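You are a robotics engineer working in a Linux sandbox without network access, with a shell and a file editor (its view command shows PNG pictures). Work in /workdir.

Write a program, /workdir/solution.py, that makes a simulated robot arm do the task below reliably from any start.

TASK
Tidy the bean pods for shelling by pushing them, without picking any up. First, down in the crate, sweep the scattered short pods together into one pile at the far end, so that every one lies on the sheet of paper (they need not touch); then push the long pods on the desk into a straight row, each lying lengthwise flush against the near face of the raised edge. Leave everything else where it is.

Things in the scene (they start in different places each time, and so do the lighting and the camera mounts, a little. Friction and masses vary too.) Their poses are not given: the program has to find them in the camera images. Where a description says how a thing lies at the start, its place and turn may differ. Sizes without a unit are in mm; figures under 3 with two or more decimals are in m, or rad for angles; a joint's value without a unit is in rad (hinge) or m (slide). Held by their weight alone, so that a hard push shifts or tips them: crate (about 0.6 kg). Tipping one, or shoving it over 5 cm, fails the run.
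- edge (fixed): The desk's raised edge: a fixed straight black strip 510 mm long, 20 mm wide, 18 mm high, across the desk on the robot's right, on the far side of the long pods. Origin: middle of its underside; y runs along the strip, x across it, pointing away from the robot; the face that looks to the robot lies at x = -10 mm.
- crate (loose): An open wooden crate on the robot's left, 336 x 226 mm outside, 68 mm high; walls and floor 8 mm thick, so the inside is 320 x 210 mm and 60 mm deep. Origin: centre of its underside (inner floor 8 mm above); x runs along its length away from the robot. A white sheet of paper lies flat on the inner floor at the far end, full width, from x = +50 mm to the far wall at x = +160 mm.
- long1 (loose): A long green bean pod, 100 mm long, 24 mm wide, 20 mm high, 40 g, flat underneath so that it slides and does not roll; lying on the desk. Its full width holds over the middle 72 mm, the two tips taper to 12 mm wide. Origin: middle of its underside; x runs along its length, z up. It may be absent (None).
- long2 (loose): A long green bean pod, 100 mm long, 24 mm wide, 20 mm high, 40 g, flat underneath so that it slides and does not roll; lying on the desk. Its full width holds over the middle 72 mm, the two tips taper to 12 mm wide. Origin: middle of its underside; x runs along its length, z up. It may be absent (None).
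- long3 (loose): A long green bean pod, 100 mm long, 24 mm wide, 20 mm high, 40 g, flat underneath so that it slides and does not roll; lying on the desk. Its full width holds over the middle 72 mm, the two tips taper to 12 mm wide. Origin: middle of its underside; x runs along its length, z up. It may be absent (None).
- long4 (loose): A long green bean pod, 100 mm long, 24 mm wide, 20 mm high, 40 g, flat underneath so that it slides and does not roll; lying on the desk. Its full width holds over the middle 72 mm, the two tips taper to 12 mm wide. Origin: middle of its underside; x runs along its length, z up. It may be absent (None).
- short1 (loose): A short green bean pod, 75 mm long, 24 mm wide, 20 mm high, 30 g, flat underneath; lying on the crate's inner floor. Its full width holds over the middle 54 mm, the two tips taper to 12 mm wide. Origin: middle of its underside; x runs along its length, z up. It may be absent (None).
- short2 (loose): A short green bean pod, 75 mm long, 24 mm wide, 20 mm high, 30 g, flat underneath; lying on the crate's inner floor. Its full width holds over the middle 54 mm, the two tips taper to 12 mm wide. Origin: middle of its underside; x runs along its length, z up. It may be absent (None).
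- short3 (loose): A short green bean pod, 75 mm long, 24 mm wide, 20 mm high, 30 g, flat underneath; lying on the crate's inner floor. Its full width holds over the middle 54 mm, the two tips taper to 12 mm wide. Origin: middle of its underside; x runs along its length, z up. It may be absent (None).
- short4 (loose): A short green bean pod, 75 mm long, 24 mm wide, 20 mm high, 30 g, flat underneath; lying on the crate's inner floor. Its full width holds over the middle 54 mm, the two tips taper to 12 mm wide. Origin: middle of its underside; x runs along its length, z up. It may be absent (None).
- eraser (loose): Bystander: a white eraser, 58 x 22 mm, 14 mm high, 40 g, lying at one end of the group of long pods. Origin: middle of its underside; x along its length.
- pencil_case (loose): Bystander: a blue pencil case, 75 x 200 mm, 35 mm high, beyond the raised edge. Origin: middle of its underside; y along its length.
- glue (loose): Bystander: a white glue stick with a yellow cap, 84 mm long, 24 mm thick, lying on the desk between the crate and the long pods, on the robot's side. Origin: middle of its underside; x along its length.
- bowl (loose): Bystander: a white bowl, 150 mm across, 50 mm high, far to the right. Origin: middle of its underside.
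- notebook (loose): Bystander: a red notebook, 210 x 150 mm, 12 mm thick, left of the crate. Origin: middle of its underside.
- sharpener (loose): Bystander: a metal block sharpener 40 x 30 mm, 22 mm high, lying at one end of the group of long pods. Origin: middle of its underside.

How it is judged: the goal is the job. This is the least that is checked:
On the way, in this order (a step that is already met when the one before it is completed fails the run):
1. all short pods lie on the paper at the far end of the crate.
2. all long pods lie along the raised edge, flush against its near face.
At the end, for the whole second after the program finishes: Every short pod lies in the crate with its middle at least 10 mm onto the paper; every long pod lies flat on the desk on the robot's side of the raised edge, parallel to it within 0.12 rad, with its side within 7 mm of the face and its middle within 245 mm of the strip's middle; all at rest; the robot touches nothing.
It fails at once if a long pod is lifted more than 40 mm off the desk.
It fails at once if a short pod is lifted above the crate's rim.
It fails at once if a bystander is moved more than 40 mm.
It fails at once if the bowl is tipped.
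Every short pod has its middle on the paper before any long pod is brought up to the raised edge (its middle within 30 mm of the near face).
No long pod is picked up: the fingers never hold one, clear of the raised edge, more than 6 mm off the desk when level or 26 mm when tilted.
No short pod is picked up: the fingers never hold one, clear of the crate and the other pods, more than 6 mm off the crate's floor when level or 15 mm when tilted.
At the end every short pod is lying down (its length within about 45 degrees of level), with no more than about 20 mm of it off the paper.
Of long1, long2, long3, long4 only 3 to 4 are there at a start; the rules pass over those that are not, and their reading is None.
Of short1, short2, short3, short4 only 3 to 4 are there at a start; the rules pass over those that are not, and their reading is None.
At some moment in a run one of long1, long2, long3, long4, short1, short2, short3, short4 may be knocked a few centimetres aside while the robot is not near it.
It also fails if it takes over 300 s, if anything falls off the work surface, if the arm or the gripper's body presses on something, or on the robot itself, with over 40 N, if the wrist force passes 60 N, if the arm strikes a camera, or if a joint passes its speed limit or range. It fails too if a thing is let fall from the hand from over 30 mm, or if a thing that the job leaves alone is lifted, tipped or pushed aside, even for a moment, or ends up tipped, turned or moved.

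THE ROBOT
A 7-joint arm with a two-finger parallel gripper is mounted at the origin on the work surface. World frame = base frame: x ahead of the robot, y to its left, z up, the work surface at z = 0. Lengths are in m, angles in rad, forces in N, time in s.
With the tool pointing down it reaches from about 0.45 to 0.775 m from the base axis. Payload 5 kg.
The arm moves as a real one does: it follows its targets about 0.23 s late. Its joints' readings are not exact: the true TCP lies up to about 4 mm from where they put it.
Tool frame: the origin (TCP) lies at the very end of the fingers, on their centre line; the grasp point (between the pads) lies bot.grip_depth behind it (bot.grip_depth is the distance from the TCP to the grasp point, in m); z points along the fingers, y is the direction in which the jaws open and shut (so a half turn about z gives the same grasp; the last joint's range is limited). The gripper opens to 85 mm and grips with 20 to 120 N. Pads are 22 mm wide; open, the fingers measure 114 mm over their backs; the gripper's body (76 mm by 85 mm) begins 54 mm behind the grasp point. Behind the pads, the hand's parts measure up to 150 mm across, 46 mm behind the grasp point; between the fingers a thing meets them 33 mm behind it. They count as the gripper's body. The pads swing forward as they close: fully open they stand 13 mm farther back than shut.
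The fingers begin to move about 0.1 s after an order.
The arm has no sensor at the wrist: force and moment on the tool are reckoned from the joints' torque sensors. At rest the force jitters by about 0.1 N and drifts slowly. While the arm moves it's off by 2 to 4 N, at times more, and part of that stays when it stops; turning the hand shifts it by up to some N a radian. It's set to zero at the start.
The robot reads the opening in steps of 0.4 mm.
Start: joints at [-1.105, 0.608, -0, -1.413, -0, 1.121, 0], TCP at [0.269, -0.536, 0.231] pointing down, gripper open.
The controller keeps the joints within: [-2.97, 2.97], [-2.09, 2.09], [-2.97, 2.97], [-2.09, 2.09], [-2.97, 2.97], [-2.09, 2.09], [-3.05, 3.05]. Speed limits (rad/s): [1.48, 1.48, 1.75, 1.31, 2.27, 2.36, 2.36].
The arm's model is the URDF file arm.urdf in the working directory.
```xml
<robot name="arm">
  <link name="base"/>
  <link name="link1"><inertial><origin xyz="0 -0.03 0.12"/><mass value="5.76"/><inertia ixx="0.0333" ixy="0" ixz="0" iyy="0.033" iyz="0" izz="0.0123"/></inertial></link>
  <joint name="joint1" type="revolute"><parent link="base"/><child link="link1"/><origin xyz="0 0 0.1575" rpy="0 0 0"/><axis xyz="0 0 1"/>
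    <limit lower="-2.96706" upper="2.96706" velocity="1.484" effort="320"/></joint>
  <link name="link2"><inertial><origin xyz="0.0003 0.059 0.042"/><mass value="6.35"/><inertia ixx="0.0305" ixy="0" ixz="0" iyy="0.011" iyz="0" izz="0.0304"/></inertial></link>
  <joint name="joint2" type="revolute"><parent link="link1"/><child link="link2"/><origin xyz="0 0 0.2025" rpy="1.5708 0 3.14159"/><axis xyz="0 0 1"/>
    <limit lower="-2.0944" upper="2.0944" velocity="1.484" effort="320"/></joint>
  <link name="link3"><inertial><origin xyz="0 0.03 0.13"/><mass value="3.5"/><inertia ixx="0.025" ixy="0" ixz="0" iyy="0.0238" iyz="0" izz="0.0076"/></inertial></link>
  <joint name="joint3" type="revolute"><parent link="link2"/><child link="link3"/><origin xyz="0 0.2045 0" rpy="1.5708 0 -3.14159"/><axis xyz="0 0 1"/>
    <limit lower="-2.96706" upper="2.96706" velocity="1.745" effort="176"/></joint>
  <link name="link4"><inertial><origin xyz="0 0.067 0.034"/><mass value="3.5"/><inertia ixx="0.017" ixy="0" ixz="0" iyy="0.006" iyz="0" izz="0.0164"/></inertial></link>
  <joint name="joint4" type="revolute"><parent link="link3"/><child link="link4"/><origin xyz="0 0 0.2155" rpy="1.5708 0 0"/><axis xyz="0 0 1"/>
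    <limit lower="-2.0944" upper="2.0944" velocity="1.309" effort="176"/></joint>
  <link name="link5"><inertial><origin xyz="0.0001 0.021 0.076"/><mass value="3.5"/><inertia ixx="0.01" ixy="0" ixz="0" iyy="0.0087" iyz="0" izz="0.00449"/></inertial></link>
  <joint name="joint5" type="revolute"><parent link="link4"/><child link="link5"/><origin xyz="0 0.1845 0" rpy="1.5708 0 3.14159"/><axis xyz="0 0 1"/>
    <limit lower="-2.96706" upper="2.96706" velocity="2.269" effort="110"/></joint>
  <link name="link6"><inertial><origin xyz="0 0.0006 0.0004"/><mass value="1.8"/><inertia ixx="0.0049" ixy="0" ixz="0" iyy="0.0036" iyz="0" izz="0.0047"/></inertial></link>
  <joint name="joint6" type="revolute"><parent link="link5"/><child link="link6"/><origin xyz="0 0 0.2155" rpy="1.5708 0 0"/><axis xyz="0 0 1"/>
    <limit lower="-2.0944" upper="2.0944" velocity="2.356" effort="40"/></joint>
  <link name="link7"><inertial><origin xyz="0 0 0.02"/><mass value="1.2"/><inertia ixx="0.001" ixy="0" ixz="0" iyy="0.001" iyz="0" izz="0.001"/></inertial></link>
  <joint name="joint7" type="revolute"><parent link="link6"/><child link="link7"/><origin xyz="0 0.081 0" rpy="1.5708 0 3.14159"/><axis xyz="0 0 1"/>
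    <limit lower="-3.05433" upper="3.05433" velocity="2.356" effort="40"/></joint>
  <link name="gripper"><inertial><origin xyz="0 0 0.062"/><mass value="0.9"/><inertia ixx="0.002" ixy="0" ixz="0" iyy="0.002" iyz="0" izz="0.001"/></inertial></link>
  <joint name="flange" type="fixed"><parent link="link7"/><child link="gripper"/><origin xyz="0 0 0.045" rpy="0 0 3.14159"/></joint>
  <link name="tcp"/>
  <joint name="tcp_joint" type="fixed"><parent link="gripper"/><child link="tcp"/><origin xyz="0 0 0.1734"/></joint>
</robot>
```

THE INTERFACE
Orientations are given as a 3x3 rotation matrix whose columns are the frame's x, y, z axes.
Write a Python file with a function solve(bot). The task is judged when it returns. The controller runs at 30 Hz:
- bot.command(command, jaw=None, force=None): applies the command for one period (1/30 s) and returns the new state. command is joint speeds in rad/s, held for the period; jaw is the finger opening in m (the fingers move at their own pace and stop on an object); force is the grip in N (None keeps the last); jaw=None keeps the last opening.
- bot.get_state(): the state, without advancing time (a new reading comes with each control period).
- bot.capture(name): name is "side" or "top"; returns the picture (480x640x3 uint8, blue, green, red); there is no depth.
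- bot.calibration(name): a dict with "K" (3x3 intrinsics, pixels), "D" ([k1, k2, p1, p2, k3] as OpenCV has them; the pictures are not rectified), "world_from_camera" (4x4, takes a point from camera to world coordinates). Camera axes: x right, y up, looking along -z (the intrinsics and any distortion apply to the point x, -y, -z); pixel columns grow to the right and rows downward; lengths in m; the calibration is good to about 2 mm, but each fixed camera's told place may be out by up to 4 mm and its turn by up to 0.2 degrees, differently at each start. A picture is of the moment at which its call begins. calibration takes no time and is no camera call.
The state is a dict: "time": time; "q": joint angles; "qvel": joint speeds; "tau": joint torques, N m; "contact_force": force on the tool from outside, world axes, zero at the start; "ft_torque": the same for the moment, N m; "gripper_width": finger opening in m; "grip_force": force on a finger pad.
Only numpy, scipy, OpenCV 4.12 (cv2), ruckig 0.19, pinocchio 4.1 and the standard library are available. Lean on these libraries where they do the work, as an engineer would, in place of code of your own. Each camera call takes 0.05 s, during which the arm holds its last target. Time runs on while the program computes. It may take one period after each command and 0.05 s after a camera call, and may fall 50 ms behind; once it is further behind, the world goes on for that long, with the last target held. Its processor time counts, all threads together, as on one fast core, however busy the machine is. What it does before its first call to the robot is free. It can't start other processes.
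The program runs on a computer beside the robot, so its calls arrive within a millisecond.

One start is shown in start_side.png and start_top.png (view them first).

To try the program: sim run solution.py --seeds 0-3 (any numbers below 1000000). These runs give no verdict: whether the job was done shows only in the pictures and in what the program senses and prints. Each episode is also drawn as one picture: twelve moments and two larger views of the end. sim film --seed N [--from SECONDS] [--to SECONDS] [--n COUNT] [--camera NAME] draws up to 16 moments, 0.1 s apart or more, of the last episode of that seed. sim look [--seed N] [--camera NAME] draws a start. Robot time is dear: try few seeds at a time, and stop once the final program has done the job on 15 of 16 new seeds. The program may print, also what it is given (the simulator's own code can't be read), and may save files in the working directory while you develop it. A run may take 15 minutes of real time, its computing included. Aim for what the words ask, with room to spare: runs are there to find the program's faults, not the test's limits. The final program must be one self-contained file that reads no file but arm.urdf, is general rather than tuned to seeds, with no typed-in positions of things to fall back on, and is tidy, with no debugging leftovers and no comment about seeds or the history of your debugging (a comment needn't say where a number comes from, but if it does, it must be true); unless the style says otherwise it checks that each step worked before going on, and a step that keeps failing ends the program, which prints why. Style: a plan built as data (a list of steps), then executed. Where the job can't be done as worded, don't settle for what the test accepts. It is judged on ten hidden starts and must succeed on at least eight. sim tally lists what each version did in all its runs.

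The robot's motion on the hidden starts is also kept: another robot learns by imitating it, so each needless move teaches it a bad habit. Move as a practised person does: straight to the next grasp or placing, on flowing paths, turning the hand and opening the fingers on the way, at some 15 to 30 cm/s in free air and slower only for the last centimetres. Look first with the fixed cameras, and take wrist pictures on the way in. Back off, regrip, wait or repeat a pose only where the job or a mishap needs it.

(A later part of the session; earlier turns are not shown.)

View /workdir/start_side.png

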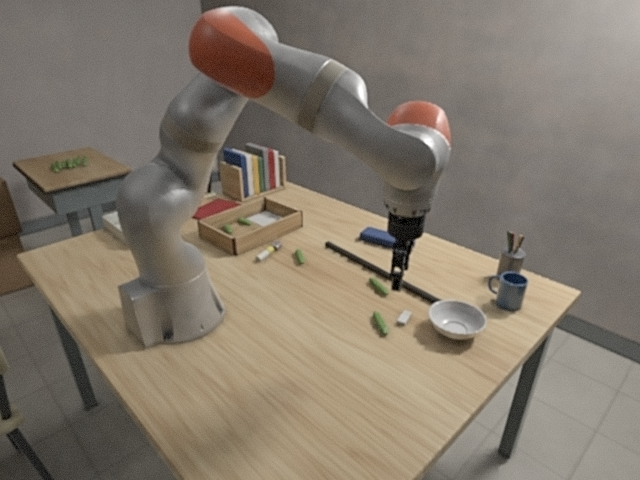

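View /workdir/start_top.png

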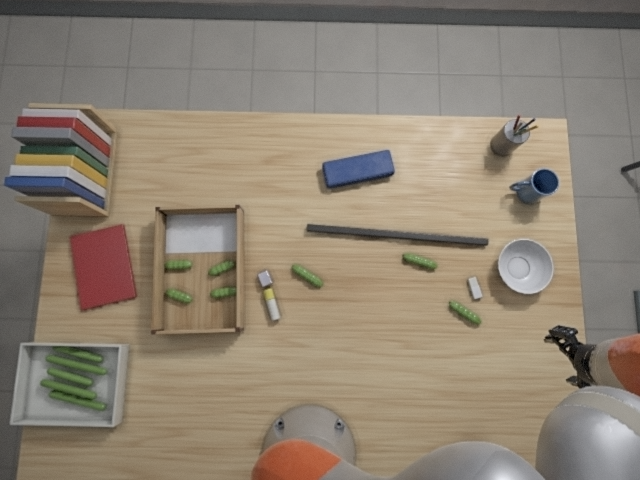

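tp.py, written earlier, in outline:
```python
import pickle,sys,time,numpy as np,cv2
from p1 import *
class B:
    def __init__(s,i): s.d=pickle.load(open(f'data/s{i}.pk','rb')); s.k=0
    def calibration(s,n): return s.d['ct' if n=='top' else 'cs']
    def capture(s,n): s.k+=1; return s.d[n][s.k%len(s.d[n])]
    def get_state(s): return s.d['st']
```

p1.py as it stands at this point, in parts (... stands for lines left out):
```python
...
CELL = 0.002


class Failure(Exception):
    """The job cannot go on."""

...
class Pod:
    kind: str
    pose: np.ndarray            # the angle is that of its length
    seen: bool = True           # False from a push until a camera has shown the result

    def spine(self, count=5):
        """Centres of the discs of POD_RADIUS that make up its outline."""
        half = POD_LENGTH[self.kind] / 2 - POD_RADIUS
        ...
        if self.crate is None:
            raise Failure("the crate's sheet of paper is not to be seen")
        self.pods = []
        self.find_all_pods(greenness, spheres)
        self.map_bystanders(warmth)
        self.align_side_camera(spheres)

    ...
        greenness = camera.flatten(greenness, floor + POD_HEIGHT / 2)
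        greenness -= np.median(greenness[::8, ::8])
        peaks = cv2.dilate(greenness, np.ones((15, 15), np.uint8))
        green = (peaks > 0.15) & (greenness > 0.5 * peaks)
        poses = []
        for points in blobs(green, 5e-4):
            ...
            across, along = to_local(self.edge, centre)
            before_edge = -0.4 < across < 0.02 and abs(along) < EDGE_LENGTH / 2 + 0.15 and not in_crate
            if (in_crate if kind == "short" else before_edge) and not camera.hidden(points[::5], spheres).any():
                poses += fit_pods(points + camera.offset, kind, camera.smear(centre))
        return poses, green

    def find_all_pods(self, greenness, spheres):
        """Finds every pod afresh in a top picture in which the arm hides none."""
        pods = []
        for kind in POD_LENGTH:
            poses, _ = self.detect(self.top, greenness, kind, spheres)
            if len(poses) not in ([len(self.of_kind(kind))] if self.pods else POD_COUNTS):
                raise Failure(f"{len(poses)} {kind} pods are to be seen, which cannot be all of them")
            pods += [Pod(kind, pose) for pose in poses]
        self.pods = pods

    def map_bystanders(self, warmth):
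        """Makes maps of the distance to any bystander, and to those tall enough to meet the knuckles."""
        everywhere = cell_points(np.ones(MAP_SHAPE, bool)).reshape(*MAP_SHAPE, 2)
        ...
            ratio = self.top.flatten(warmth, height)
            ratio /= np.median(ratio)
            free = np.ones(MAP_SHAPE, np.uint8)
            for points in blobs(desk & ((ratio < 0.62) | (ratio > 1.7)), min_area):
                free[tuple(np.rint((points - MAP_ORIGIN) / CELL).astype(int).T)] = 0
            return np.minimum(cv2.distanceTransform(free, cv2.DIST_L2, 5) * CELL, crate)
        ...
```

```bash
cd /workdir; python - <<'E'
s=open('p1.py').read()
s=s.replace("(peaks > 0.15)","(peaks > 0.11)").replace("(ratio > 1.7)","(ratio > 1.55)")
s=s.replace("""                poses += fit_pods(points + camera.offset, kind, camera.smear(centre))
""","""                fitted = fit_pods(points + camera.offset, kind, camera.smear(centre))
                if camera is self.top or len(fitted) == 1:
                    poses += fitted
""")
s=s.replace("""class Failure(""","""# The hand.
PAD_HALF_WIDTH = 0.011
FINGER_THICKNESS = 0.012
KNUCKLE_REACH = 0.034       # half width of the shut hand, a crate's depth above the fingertips
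TIP_HEIGHT = 0.007          # of the fingertips over the floor while they push
STANDOFF = 0.011            # the fingers come down this far behind a pod
LONG_JAW, SHORT_JAW, END_JAW = 0.048, 0.030, 0.008

# Motion.
PERIOD = 1 / 30
TRAVEL_SPEED, APPROACH_SPEED, PUSH_SPEED, SEAT_SPEED = 0.30, 0.12, 0.09, 0.02
TURN_SPEED = 1.4
SEAT_FORCE, STOP_FORCE = 5.0, 14.0
MAX_PUSHES = 4              # of one pod, before the program gives up


class Failure(""")
s=s.replace("""    seen: bool = True           # False from a push until a camera has shown the result
""","""    seen: bool = True           # False from a push until a camera has shown the result
    pushes: int = 0
""")
s=s.replace("""        pods = []
        for kind in POD_LENGTH:
            poses, _ = self.detect(self.top, greenness, kind, spheres)
            if len(poses) not in ([len(self.of_kind(kind))] if self.pods else POD_COUNTS):
                raise Failure(f"{len(poses)} {kind} pods are to be seen, which cannot be all of them")
            pods += [Pod(kind, pose) for pose in poses]
        self.pods = pods
""","XX")
a=s.index("    def find_all_pods"); b=s.index("    def map_bystanders")
s=s[:a]+s[b:]
s=s.replace("""        self.find_all_pods(greenness, spheres)
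""","""        for kind in POD_LENGTH:
            poses, _ = self.detect(self.top, greenness, kind, spheres)
            if len(poses) not in POD_COUNTS:
                raise Failure(f"{len(poses)} {kind} pods are to be seen, which cannot be right")
            self.pods += [Pod(kind, pose) for pose in poses]
""")
s+='''
    def glance(self, camera, spheres):
        """Takes one picture and updates the pods that are in view. A pod gone from view is marked lost."""
        greenness = camera.colours()[2]
        for kind in POD_LENGTH if camera is self.top else ["long"]:
            pods = self.of_kind(kind)
            poses, green = self.detect(camera, greenness, kind, spheres)
            gaps = np.array([[np.linalg.norm(pod.pose[:2] - pose[:2]) for pose in poses] for pod in pods])
            all_in_view = len(poses) == len(pods)
            found = {pods[i]: poses[j] for i, j in zip(*linear_sum_assignment(gaps ** 2))
                     if all_in_view or gaps[i, j] < 0.07}
            for pod in pods:
                if pod in found and camera is self.top:
                    pod.pose, pod.seen, pod.lost = found[pod], True, False
                elif pod in found:
                    if not pod.is_near(found[pod], 0.009, 0.22):    # the side camera is the coarser one
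                        pod.pose = found[pod]
                    pod.lost = False
                elif camera.sees(pod, spheres) and look_up(green, pod.spine() - camera.offset).mean() < 0.3:
                    pod.lost = True

    def in_place(self, pod):
        """Whether a short pod lies wholly on the paper, or a long one flush along the raised edge."""
        if pod.kind == "short":
            return to_local(self.crate, pod.spine())[:, 0].min() - POD_RADIUS > PAPER_START
        across, along, angle = pose_to_local(self.edge, pod.pose)
        return (-POD_RADIUS - 0.0045 < across < 0 and abs(wrap(angle - np.pi / 2, np.pi)) < 0.08
                and abs(along) < EDGE_LENGTH / 2 - 0.03)
'''
s=s.replace("""    pushes: int = 0
""","""    lost: bool = False
    pushes: int = 0
""")
open('p1.py','w').write(s)
E
cat > p2.py <<'E'


# ---------------------------------------------------------------- planning

@dataclass
class Push:
    """A step: lower the fingers at the first hand pose of the path, and push along it."""
    name: str
    path: np.ndarray
    before: dict                    # pod -> the pose in which the step expects it
    after: dict                     # pod -> the pose in which the step leaves it
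    seat: bool = False              # the push ends by feeling the pod meet the raised edge
    neighbours: dict = field(default_factory=dict)      # pod in the row -> the pose to keep clear of


@dataclass
class Withdraw:
    """A step: move the arm out of the top camera's way, and check every pod."""
    name: str = "withdraw and check"


def lane_sweep(scene, lead, pods):
    """One sweep along the crate, from behind the lead pod, gathering those ahead of it in its lane."""
    local = {pod: pose_to_local(scene.crate, pod.pose) for pod in pods}
    lane = [lead]
    for pod in sorted(pods, key=lambda pod: local[pod][0]):
        if local[pod][0] > local[lane[-1]][0] and abs(local[pod][1] - local[lane[-1]][1]) < 0.034:
            lane.append(pod)
    crosswise = {pod: abs(np.sin(local[pod][2])) > 0.5 for pod in lane}
    depths = [2 * POD_RADIUS if crosswise[pod] else POD_LENGTH["short"] for pod in lane]
    spine = to_local(scene.crate, lead.spine(21))
    if crosswise[lead]:
        jaw, most_lean, y = SHORT_JAW, 0.14, local[lead][1]
    else:
        jaw, most_lean, y = END_JAW, 0.35, spine[spine[:, 0].argmin(), 1]

    # Near a wall the wrist leans inward, so that the knuckles clear the rim.
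    depth = CRATE_RIM - CRATE_WALL - TIP_HEIGHT
    upright = CRATE_INNER - (0.020, KNUCKLE_REACH + jaw / 2) - 0.010
    limit = upright + most_lean * depth

    def hand(x, y):
        point = np.clip((x, y), -limit, limit)
        lean = (np.clip(point, -upright, upright) - point) / depth
        return [*to_world(scene.crate, point), CRATE_WALL + TIP_HEIGHT, scene.crate[2],
                *rotate(lean, scene.crate[2]), jaw]

    span = np.clip(y, -limit[1], limit[1]) + np.linspace(-1, 1, 9) * (jaw / 2 + FINGER_THICKNESS)
    contact = local[lead][0]
    while min(pod.distance(to_world(scene.crate, [(contact, s) for s in span])).min() for pod in pods) < 0:
        contact -= 0.002
    stop = np.clip(CRATE_INNER[0] - 0.022 - sum(depths), PAPER_START + 0.012, 0.104)
    stations = [(contact - STANDOFF, y), (contact, y)]
    # The lead pod is steered into line with the next one, and the lane then toward the middle.
    if len(lane) > 1 and stations[-1][0] + 0.01 < local[lane[1]][0] - 3 * POD_RADIUS < stop - 0.01:
        meet = local[lane[1]][0] - 3 * POD_RADIUS
        room = 0.3 * (meet - contact)
        y += np.clip(local[lane[1]][1] - y, -room, room)
        stations.append((meet, y))
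    room = 0.15 * max(stop - stations[-1][0], 0)
    y += np.clip(np.clip(y, -0.045, 0.045) - y, -room, room)
    stations.append((stop, y))
    centres = stop + np.cumsum(depths) - np.array(depths) / 2
    after = {pod: pose_to_world(scene.crate, np.array([x, y, np.pi / 2 if crosswise[pod] else 0.0]))
             for pod, x in zip(lane, centres)}
    return Push(f"sweep {len(lane)} short pod(s) onto the paper",
                np.array([hand(x - PAD_HALF_WIDTH, y) for x, y in stations]),
                {pod: pod.pose for pod in lane}, after)


def plan_short_pods(scene):
    """Sweeps for the short pods that are off the paper; the lane nearest the long pods comes last."""
    pods, sweeps = scene.of_kind("short"), []
    while waiting := [pod for pod in pods if not scene.in_place(pod)]:
        lead = min(waiting, key=lambda pod: to_local(scene.crate, pod.pose[:2])[0])
        sweeps.append(lane_sweep(scene, lead, pods))
        pods = [pod for pod in pods if pod not in sweeps[-1].after]
    ends = [to_local(scene.crate, sweep.path[0, :2]) for sweep in sweeps]
    if len(sweeps) == 2 and ends[0][1] < ends[1][1] - 0.07:
        sweeps.reverse()
    return sweeps


def curves_to_edge(starts):
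    """Pushes on a pod's side that end with it flush: a turn, a straight run, a turn and a run-in.

    Poses are in the edge's frame, and their angle is the heading of the push. The pod may also be
    pushed a little askew, which the fingers' friction allows. Returns, for each curve, the index of
    its start, its poses, and its cost in seconds with penalties for tight turns and skew.
    """
    grid = np.meshgrid(np.arange(len(starts)), np.append(np.radians(np.arange(-75, 76, 15)), np.nan),
                       np.radians([-22, -11, 0, 11, 22]), [0.075, 0.055, 0.035], indexing="ij")
    index, middle, skew, radius = (values.ravel() for values in grid)
    first = starts[index, 2]
    middle = np.where(np.isnan(middle), first, middle)
    run_in = 0.008

    def turn(begin, end):
        headings = begin[:, None] + (end - begin)[:, None] * np.linspace(0, 1, 7)
        course = unit(headings + skew[:, None] - np.pi / 2)
        return (course - course[:, :1]) * (radius * np.sign(end - begin))[:, None, None], headings

    (shift1, headings1), (shift2, headings2) = turn(first, middle), turn(middle, 0 * middle)
    rest = -POD_RADIUS - run_in - starts[index, 0] - shift1[:, -1, 0] - shift2[:, -1, 0]
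    forward = np.cos(middle + skew)
    run = rest / np.maximum(forward, 0.1)
    turning = np.abs(middle - first) + np.abs(middle)
    usable = (forward > 0.1) & (run > -run_in) & (run < 0.3)
    run = np.maximum(run, 0)
    arc1 = starts[index, None, :2] + shift1
    straight = arc1[:, -1:] + np.linspace(0.2, 0.8, 4)[:, None] * (run[:, None] * unit(middle + skew))[:, None]
    arc2 = (arc1[:, -1] + run[:, None] * unit(middle + skew))[:, None] + shift2
    flush = arc2[:, -1:] * (0, 1) + (-POD_RADIUS, 0)
    headings = np.hstack([headings1, np.repeat(middle[:, None], 4, 1), headings2, headings2[:, -1:]])
    poses = np.dstack([np.hstack([arc1, straight, arc2, flush]), headings])
    cost = ((run + turning * radius) / PUSH_SPEED + 0.3 * turning + 5.0 * skew ** 2
            + turning * np.select([radius < 0.05, radius < 0.07], [3.0, 0.5]))
    return index[usable], poses[usable], cost[usable]


def hand_track(poses, reach):
    """The hand's planar poses as it pushes a pod, whose surface is 'reach' behind its middle, along poses."""
    hand = poses.copy()
    hand[..., :2] -= (reach + PAD_HALF_WIDTH) * unit(poses[..., 2])
    start = hand[..., :1, :].copy()
    start[..., :2] -= STANDOFF * unit(start[..., 2])
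    return np.concatenate([start, hand], -2)


def shortfall(clearance, wanted):
    """Zero with the wanted clearance, one at a touch, and rising steeply beyond."""
    return (np.maximum(wanted - clearance, 0) / wanted) ** 2


class Sweeps:
    """The ground covered by hand and pod in each of a number of pushes, as discs of POD_RADIUS."""

    def __init__(self, scene, pod_poses, hand_poses, jaw):
        self.scene = scene
        self.pod = self.discs(pod_poses, np.linspace(-1, 1, 5) * (POD_LENGTH["long"] / 2 - POD_RADIUS))
        self.fingers = self.discs(hand_poses, np.array([-1, 1]) * (jaw / 2 + FINGER_THICKNESS / 2))
        self.knuckles = self.discs(hand_poses, np.array([-1, 1]) * (jaw / 2 + KNUCKLE_REACH - POD_RADIUS))
        self.hand = hand_poses[..., :2]

    @staticmethod
    def discs(poses, offsets):
        poses = poses.astype(np.float32)
        centres = poses[:, :, None, :2] + offsets.astype(np.float32)[:, None] * unit(poses[:, :, None, 2] + np.pi / 2)
        return centres.reshape(len(poses), -1, 2)

    def fixed_cost(self):
        """The penalty for coming near bystanders, the raised edge, or the inner limit of the arm's reach."""
        def nearest(layer, points):
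            return look_up(layer, to_world(self.scene.edge, points)).min(1) - POD_RADIUS

        pod = nearest(self.scene.bystander_distance, self.pod)
        pod_at_start = nearest(self.scene.bystander_distance, self.pod[:, :5])
        hand = np.minimum(nearest(self.scene.bystander_distance, self.fingers),
                          nearest(self.scene.tall_distance, self.knuckles) - 0.006)
        base = to_local(self.scene.edge, np.zeros(2))
        reach = np.linalg.norm(self.hand - base, axis=-1).min(1)
        return (30 * shortfall(pod, np.clip(pod_at_start, 0.004, 0.018)) + 30 * shortfall(hand, 0.018)
                + 10 * shortfall(-POD_RADIUS - self.fingers[..., 0].max(1), 0.007)
                + 10 * shortfall(0.006 - POD_RADIUS - self.pod[..., 0].max(1), 0.005)
                + shortfall(reach - 0.38, 0.04))

    def pod_cost(self, other):
        """The penalty for coming near another long pod where it lies now."""
        pose = pose_to_local(self.scene.edge, other.pose).astype(np.float32)
        other = Pod("long", pose)
        pod, fingers = (other.distance(points) - POD_RADIUS for points in (self.pod, self.fingers))
        wanted = np.clip(pod[:, :5].min(1), 0.004, 0.010)
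        return 3 * shortfall(pod.min(1), wanted) + 5 * shortfall(fingers.min(1), 0.010)

    def row_extent(self):
        """How far along the edge the push reaches, within the strip of desk that the finished row takes up."""
        points = np.hstack([self.pod, self.fingers])
        intrusion = np.maximum(-POD_RADIUS - points[..., 0], 0) / (2 * POD_RADIUS + 0.006)
        inside = intrusion < 1
        reach = POD_RADIUS * (2 * np.sqrt(np.maximum(1 - intrusion ** 2, 0)) - 1)
        return (np.where(inside, points[..., 1] - reach, np.inf).min(1),
                np.where(inside, points[..., 1] + reach, -np.inf).max(1))


class Routes:
    """The ways to bring one long pod to the edge: a curved push, if need be after a straight shift."""

    def __init__(self, scene, pod, others):
        self.scene, self.pod = scene, pod
        pose = pose_to_local(scene.edge, pod.pose)
        self.shifts = [(0, 0.0)] + [(quarter, distance) for quarter in (0, 2) for distance in (0.025, 0.05, 0.08)]
        self.shifts += [(quarter, distance) for quarter in (1, 3) for distance in (0.03, 0.06)]
        shift_cost = np.zeros(len(self.shifts))
        shift_pod_cost = {other: shift_cost.copy() for other in others}
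        starts = []
        for k, (quarter, distance) in enumerate(self.shifts):
            poses, hand, jaw = self.straight_push(pose, quarter, distance)
            starts += [(*poses[-1, :2], wrap(poses[-1, 2] + side)) for side in (0, np.pi)]
            if distance:
                sweeps = Sweeps(scene, poses[None], hand[None], jaw)
                shift_cost[k] = 3.5 + 20 * distance + sweeps.fixed_cost()[0]
                for other in others:
                    shift_pod_cost[other][k] = sweeps.pod_cost(other)[0]
        starts = np.array(starts)
        kept = np.flatnonzero((np.abs(starts[:, 2]) < 2.4) & (shift_cost.repeat(2) < 100))
        if not len(kept):
            raise Failure("a long pod lies where it cannot be pushed")
        index, poses, cost = curves_to_edge(starts[kept])
        shift = kept[index] // 2
        overhang = np.abs(poses[:, -1, 1]) + POD_LENGTH["long"] / 2 - EDGE_LENGTH / 2
        cost += shift_cost[shift] + 2 * shortfall(-overhang, 0.006)
        worthwhile = overhang < 0.015
        if not worthwhile.any():
            raise Failure("a long pod lies where it cannot be pushed")
        self.shift, self.poses = shift[worthwhile], poses[worthwhile]
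        self.place = self.poses[:, -1, 1]
        sweeps = Sweeps(scene, self.poses, hand_track(self.poses, POD_RADIUS), LONG_JAW)
        self.cost = cost[worthwhile] + sweeps.fixed_cost()
        self.pod_cost = {other: sweeps.pod_cost(other) + shift_pod_cost[other][self.shift] for other in others}
        self.low, self.high = sweeps.row_extent()
        self.shortlists = {}

    @staticmethod
    def straight_push(pose, quarter, distance):
        """Pod poses, hand poses and opening for a push on an end (quarter 0, 2) or a side (1, 3)."""
        heading = pose[2] + quarter * np.pi / 2
        track = pose[:2] + np.linspace(0, distance, 5)[:, None] * unit(heading)
        reach, jaw = (POD_RADIUS, LONG_JAW) if quarter % 2 else (POD_LENGTH["long"] / 2, END_JAW)
        hand = hand_track(np.column_stack([track, np.full(5, heading)]), reach)
        return np.column_stack([track, np.full(5, pose[2] + np.pi / 2)]), hand, jaw

    def shortlist(self, lying):
        """The cheapest route to each place along the edge, and its cost, with some pods still lying about."""
        if lying not in self.shortlists:
            cost = self.cost + sum(self.pod_cost[other] for other in lying)
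            order = np.argsort(cost)
            _, firsts = np.unique(np.rint(self.place[order] / 0.005), return_index=True)
            self.shortlists[lying] = order[firsts], cost[order[firsts]]
        return self.shortlists[lying]

    def steps(self, route, neighbours):
        def path(hand, jaw):
            return np.array([(x, y, TIP_HEIGHT, yaw, 0, 0, jaw) for x, y, yaw in pose_to_world(self.scene.edge, hand)])

        def lying(pose):
            return {self.pod: pose_to_world(self.scene.edge, pose) + (0, 0, np.pi / 2)}

        poses, steps = self.poses[route], []
        quarter, distance = self.shifts[self.shift[route]]
        if distance:
            _, hand, jaw = self.straight_push(pose_to_local(self.scene.edge, self.pod.pose), quarter, distance)
            steps.append(Push("shift a long pod", path(hand, jaw), {self.pod: self.pod.pose}, lying(poses[0])))
        steps.append(Push("push a long pod to the edge", path(hand_track(poses, POD_RADIUS), LONG_JAW),
                          lying(poses[0]), lying(poses[-1]), seat=True, neighbours=neighbours))
        return steps


def best_row(routes, order, row, lying):
    """Cost and routes for pushing the pods in 'order' into the sequence 'row', by dynamic programming."""
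    half = POD_LENGTH["long"] / 2
    lists = [routes[pod].shortlist(lying | frozenset(order[order.index(pod) + 1:])) for pod in row]
    total, links = lists[0][1], []
    for k in range(1, len(row)):
        right, left = routes[row[k - 1]], routes[row[k]]
        i, j = lists[k - 1][0], lists[k][0]
        if order.index(row[k]) > order.index(row[k - 1]):
            gap = left.low[j] - (right.place[i] + half)[:, None]
        else:
            gap = left.place[j] - half - right.high[i][:, None]
        table = total[:, None] + 5 * shortfall(gap, 0.014)
        links.append(table.argmin(0))
        total = table.min(0) + lists[k][1]
    picks = [total.argmin()]
    for link in reversed(links):
        picks.insert(0, link[picks[0]])
    return total.min(), {pod: indices[pick] for pod, (indices, _), pick in zip(row, lists, picks)}


def plan_long_pods(scene, hand_position):
    """Chooses the order, places and routes that bring the long pods to the edge cheaply and clear of all."""
    pods = scene.of_kind("long")
    placed = frozenset(pod for pod in pods if scene.in_place(pod))
    waiting = [pod for pod in pods if pod not in placed]
    if not waiting:
        return []
    routes = {pod: Routes(scene, pod, [other for other in pods if other is not pod]) for pod in waiting}
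    along = {pod: to_local(scene.edge, pod.pose[:2])[1] for pod in waiting}
    rows = [row for row in itertools.permutations(waiting)
            if all(along[a] < along[b] + 0.1 for a, b in itertools.combinations(row, 2))]
    options = []
    for order in itertools.permutations(waiting):
        stops = np.array([hand_position] + [pod.pose[:2] for pod in order])
        travel = np.linalg.norm(np.diff(stops, axis=0), axis=1).sum() / TRAVEL_SPEED
        for row in rows:
            cost, choice = best_row(routes, order, row, placed)
            options.append((cost + travel, order, choice))
    _, order, choice = min(options, key=lambda option: option[0])
    steps, neighbours = [], {pod: pod.pose for pod in placed}
    for pod in order:
        steps += routes[pod].steps(choice[pod], dict(neighbours))
        neighbours.update(steps[-1].after)
    return steps


def build_plan(scene, hand_position):
    """The list of steps that finishes the job from the scene as it is now known."""
    if any(pod.lost for pod in scene.pods):
        return [Withdraw("move aside to find a pod")]
    steps = plan_short_pods(scene)
    if steps:
        hand_position = steps[-1].path[-1, :2]
    return steps + plan_long_pods(scene, hand_position) + [Withdraw()]


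def plan_fault(scene, plan):
    """Why the steps still to come no longer fit the scene; None if they do."""
    pushes = [step for step in plan if isinstance(step, Push)]
    for pod in scene.pods:
        expected = next((step.before[pod] for step in pushes if pod in step.before), None)
        if pod.lost:
            return f"a {pod.kind} pod is not where it was"
        if expected is not None:
            if not pod.is_near(expected, *((0.007, 0.15) if pod.kind == "long" else (0.012, 0.3))):
                return f"a {pod.kind} pod is not where the plan has it"
        elif not scene.in_place(pod):
            return f"a {pod.kind} pod is out of place"
        else:
            for step in pushes:
                if pod in step.neighbours and step.seat:
                    place = next(iter(step.after.values()))[:2]
                    planned, now = (np.linalg.norm(pose[:2] - place) for pose in (step.neighbours[pod], pod.pose))
                    if now < min(planned - 0.008, POD_LENGTH["long"] + 0.03):
                        return "a long pod in the row is in the next one's way"
    return None
E
cat > tq.py <<'E'
import sys,time
exec(open('p1.py').read()+open('p2.py').read().replace("    _, order, choice = min(options","    global COST\n    COST, order, choice = min(options"))
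from tp import B
sp=np.array([[0,0,.36,.1]]); o=[]
for i in range(32):
    b=B(i); s=Scene(b,sp); t=time.time(); plan=build_plan(s,np.array([.27,-.5])); t=time.time()-t
    print(i,'%.2f s cost %.1f'%(t,COST),[st.name[:7] for st in plan],[int(to_local(s.edge,list(st.after.values())[0][:2])[1]*1e3) for st in plan[:-1] if st.seat],'rmin %.3f'%min(np.hypot(*st.path[:,:2].T).min() for st in plan[:-1]),plan_fault(s,plan))
    im=cv2.resize(s.top.flatten(b.capture('top'),.01),None,fx=2,fy=2)
    def L(P,c,cl=True): cv2.polylines(im,[np.int32(((np.array(P)-MAP_ORIGIN)/CELL*2+.5)[:,::-1]*16)],cl,c,1,cv2.LINE_AA,4)
    for k,st in enumerate(plan[:-1]):
        c=[(255,0,0),(0,0,255),(255,0,255),(0,120,255),(255,255,0),(0,0,0),(255,255,255)][k%7]
        for sg in (-1,1):
            h=st.path[0]; j=h[6]/2
            L(to_world(h[[0,1,3]],[(-.011,sg*j),(.011,sg*j),(.011,sg*(j+.01)),(-.011,sg*(j+.01))]),c)
            L([to_world(h[[0,1,3]],(.011,sg*(j+.005))) for h in st.path],c,False)
        for p,q in st.after.items():
            l=POD_LENGTH[p.kind]/2; L(to_world(q,[(-l,-.006),(-l*.72,-.012),(l*.72,-.012),(l,-.006),(l,.006),(l*.72,.012),(-l*.72,.012),(-l,.006)]),c)
    im=im[::-1,::-1][160:590,180:1200].copy(); cv2.putText(im,str(i),(5,25),0,1,(0,0,0),2); o.append(im)
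for k in range(4): cv2.imwrite(f'a{k}.png',np.vstack([np.hstack(o[8*k+2*i:8*k+2*i+2]) for i in range(4)]))
E
python tq.py
```

View /workdir/a0.png

View /workdir/a2.png

```text
0 0.10 s cost 26.8 ['sweep 1', 'sweep 2', 'push a ', 'push a ', 'shift a', 'push a ', 'withdra'] [193, -54, -193] rmin 0.415 None
1 0.18 s cost 9.2 ['sweep 2', 'sweep 2', 'push a ', 'push a ', 'push a ', 'withdra'] [87, 201, -84] rmin 0.415 None
2 0.11 s cost 7.2 ['sweep 2', 'sweep 1', 'push a ', 'push a ', 'push a ', 'withdra'] [183, 44, -194] rmin 0.430 None
3 0.16 s cost 59.0 ['sweep 2', 'sweep 2', 'push a ', 'push a ', 'push a ', 'push a ', 'withdra'] [75, 202, -38, -160] rmin 0.396 None
4 0.11 s cost 7.8 ['sweep 1', 'sweep 2', 'push a ', 'push a ', 'push a ', 'withdra'] [198, -106, 72] rmin 0.419 None
5 0.22 s cost 9.0 ['sweep 2', 'sweep 2', 'push a ', 'push a ', 'push a ', 'withdra'] [187, 70, -79] rmin 0.409 None
6 0.32 s cost 11.3 ['sweep 2', 'sweep 2', 'push a ', 'push a ', 'push a ', 'push a ', 'withdra'] [176, 62, -64, -196] rmin 0.452 None
7 0.27 s cost 12.7 ['sweep 2', 'sweep 2', 'push a ', 'push a ', 'push a ', 'push a ', 'withdra'] [188, 69, -49, -186] rmin 0.466 None
8 0.21 s cost 15.2 ['sweep 1', 'sweep 2', 'shift a', 'push a ', 'push a ', 'push a ', 'push a ', 'withdra'] [197, 84, -47, -175] rmin 0.431 None
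9 0.30 s cost 12.7 ['sweep 2', 'sweep 2', 'push a ', 'push a ', 'push a ', 'push a ', 'withdra'] [198, 81, -29, -159] rmin 0.434 None
10 0.18 s cost 18.2 ['sweep 2', 'sweep 1', 'shift a', 'push a ', 'push a ', 'push a ', 'shift a', 'push a ', 'withdra'] [196, 80, -55, -174] rmin 0.405 None
11 0.21 s cost 9.6 ['sweep 2', 'sweep 2', 'push a ', 'push a ', 'push a ', 'push a ', 'withdra'] [199, 83, -147, -31] rmin 0.451 None
12 0.20 s cost 79.3 ['sweep 2', 'sweep 2', 'shift a', 'push a ', 'push a ', 'push a ', 'push a ', 'withdra'] [155, 40, -192, -75] rmin 0.396 None
13 0.20 s cost 11.6 ['sweep 2', 'sweep 2', 'push a ', 'push a ', 'push a ', 'push a ', 'withdra'] [191, 68, -63, -181] rmin 0.392 None
14 0.16 s cost 15.6 ['sweep 1', 'sweep 2', 'push a ', 'push a ', 'push a ', 'shift a', 'push a ', 'withdra'] [176, 61, -53, -169] rmin 0.390 None
15 0.12 s cost 6.4 ['sweep 1', 'sweep 2', 'push a ', 'push a ', 'push a ', 'withdra'] [169, 42, -192] rmin 0.420 None
16 0.10 s cost 8.0 ['sweep 2', 'sweep 2', 'push a ', 'push a ', 'push a ', 'withdra'] [200, 14, -104] rmin 0.464 None
17 0.15 s cost 6.5 ['sweep 2', 'sweep 1', 'push a ', 'push a ', 'push a ', 'push a ', 'withdra'] [181, 66, -48, -173] rmin 0.447 None
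18 0.10 s cost 8.4 ['sweep 2', 'sweep 2', 'push a ', 'push a ', 'push a ', 'withdra'] [158, 30, -131] rmin 0.423 None
19 0.31 s cost 14.7 ['sweep 2', 'sweep 2', 'push a ', 'shift a', 'push a ', 'push a ', 'push a ', 'withdra'] [52, 166, -70, -200] rmin 0.402 None
20 0.13 s cost 13.1 ['sweep 2', 'sweep 1', 'push a ', 'push a ', 'shift a', 'push a ', 'withdra'] [63, -82, -199] rmin 0.456 None
21 0.12 s cost 7.3 ['sweep 1', 'sweep 2', 'push a ', 'push a ', 'push a ', 'withdra'] [188, 30, -85] rmin 0.398 None
22 0.26 s cost 30.8 ['sweep 2', 'sweep 2', 'push a ', 'push a ', 'push a ', 'push a ', 'withdra'] [205, -32, 75, -144] rmin 0.415 None
23 0.20 s cost 22.1 ['sweep 2', 'sweep 2', 'push a ', 'push a ', 'push a ', 'shift a', 'push a ', 'withdra'] [184, 66, -49, -163] rmin 0.445 None
24 0.15 s cost 7.6 ['sweep 2', 'sweep 2', 'push a ', 'push a ', 'push a ', 'push a ', 'withdra'] [152, 35, -77, -189] rmin 0.389 None
25 0.10 s cost 5.6 ['sweep 2', 'sweep 2', 'push a ', 'push a ', 'push a ', 'withdra'] [141, -67, -187] rmin 0.412 None
26 0.18 s cost 9.9 ['sweep 2', 'sweep 1', 'push a ', 'push a ', 'push a ', 'push a ', 'withdra'] [144, 27, -83, -193] rmin 0.417 None
27 0.15 s cost 6.9 ['sweep 2', 'sweep 1', 'push a ', 'push a ', 'push a ', 'withdra'] [118, 4, -119] rmin 0.426 None
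28 0.12 s cost 8.7 ['sweep 1', 'sweep 2', 'push a ', 'push a ', 'push a ', 'withdra'] [44, -81, -195] rmin 0.428 None
29 0.10 s cost 6.6 ['sweep 2', 'sweep 2', 'push a ', 'push a ', 'push a ', 'withdra'] [185, -31, -157] rmin 0.427 None
30 0.20 s cost 10.0 ['sweep 2', 'sweep 1', 'push a ', 'push a ', 'push a ', 'push a ', 'withdra'] [169, 54, -59, -179] rmin 0.440 None
31 0.15 s cost 11.4 ['sweep 2', 'sweep 1', 'push a ', 'push a ', 'push a ', 'withdra'] [152, -12, -129] rmin 0.404 None
```

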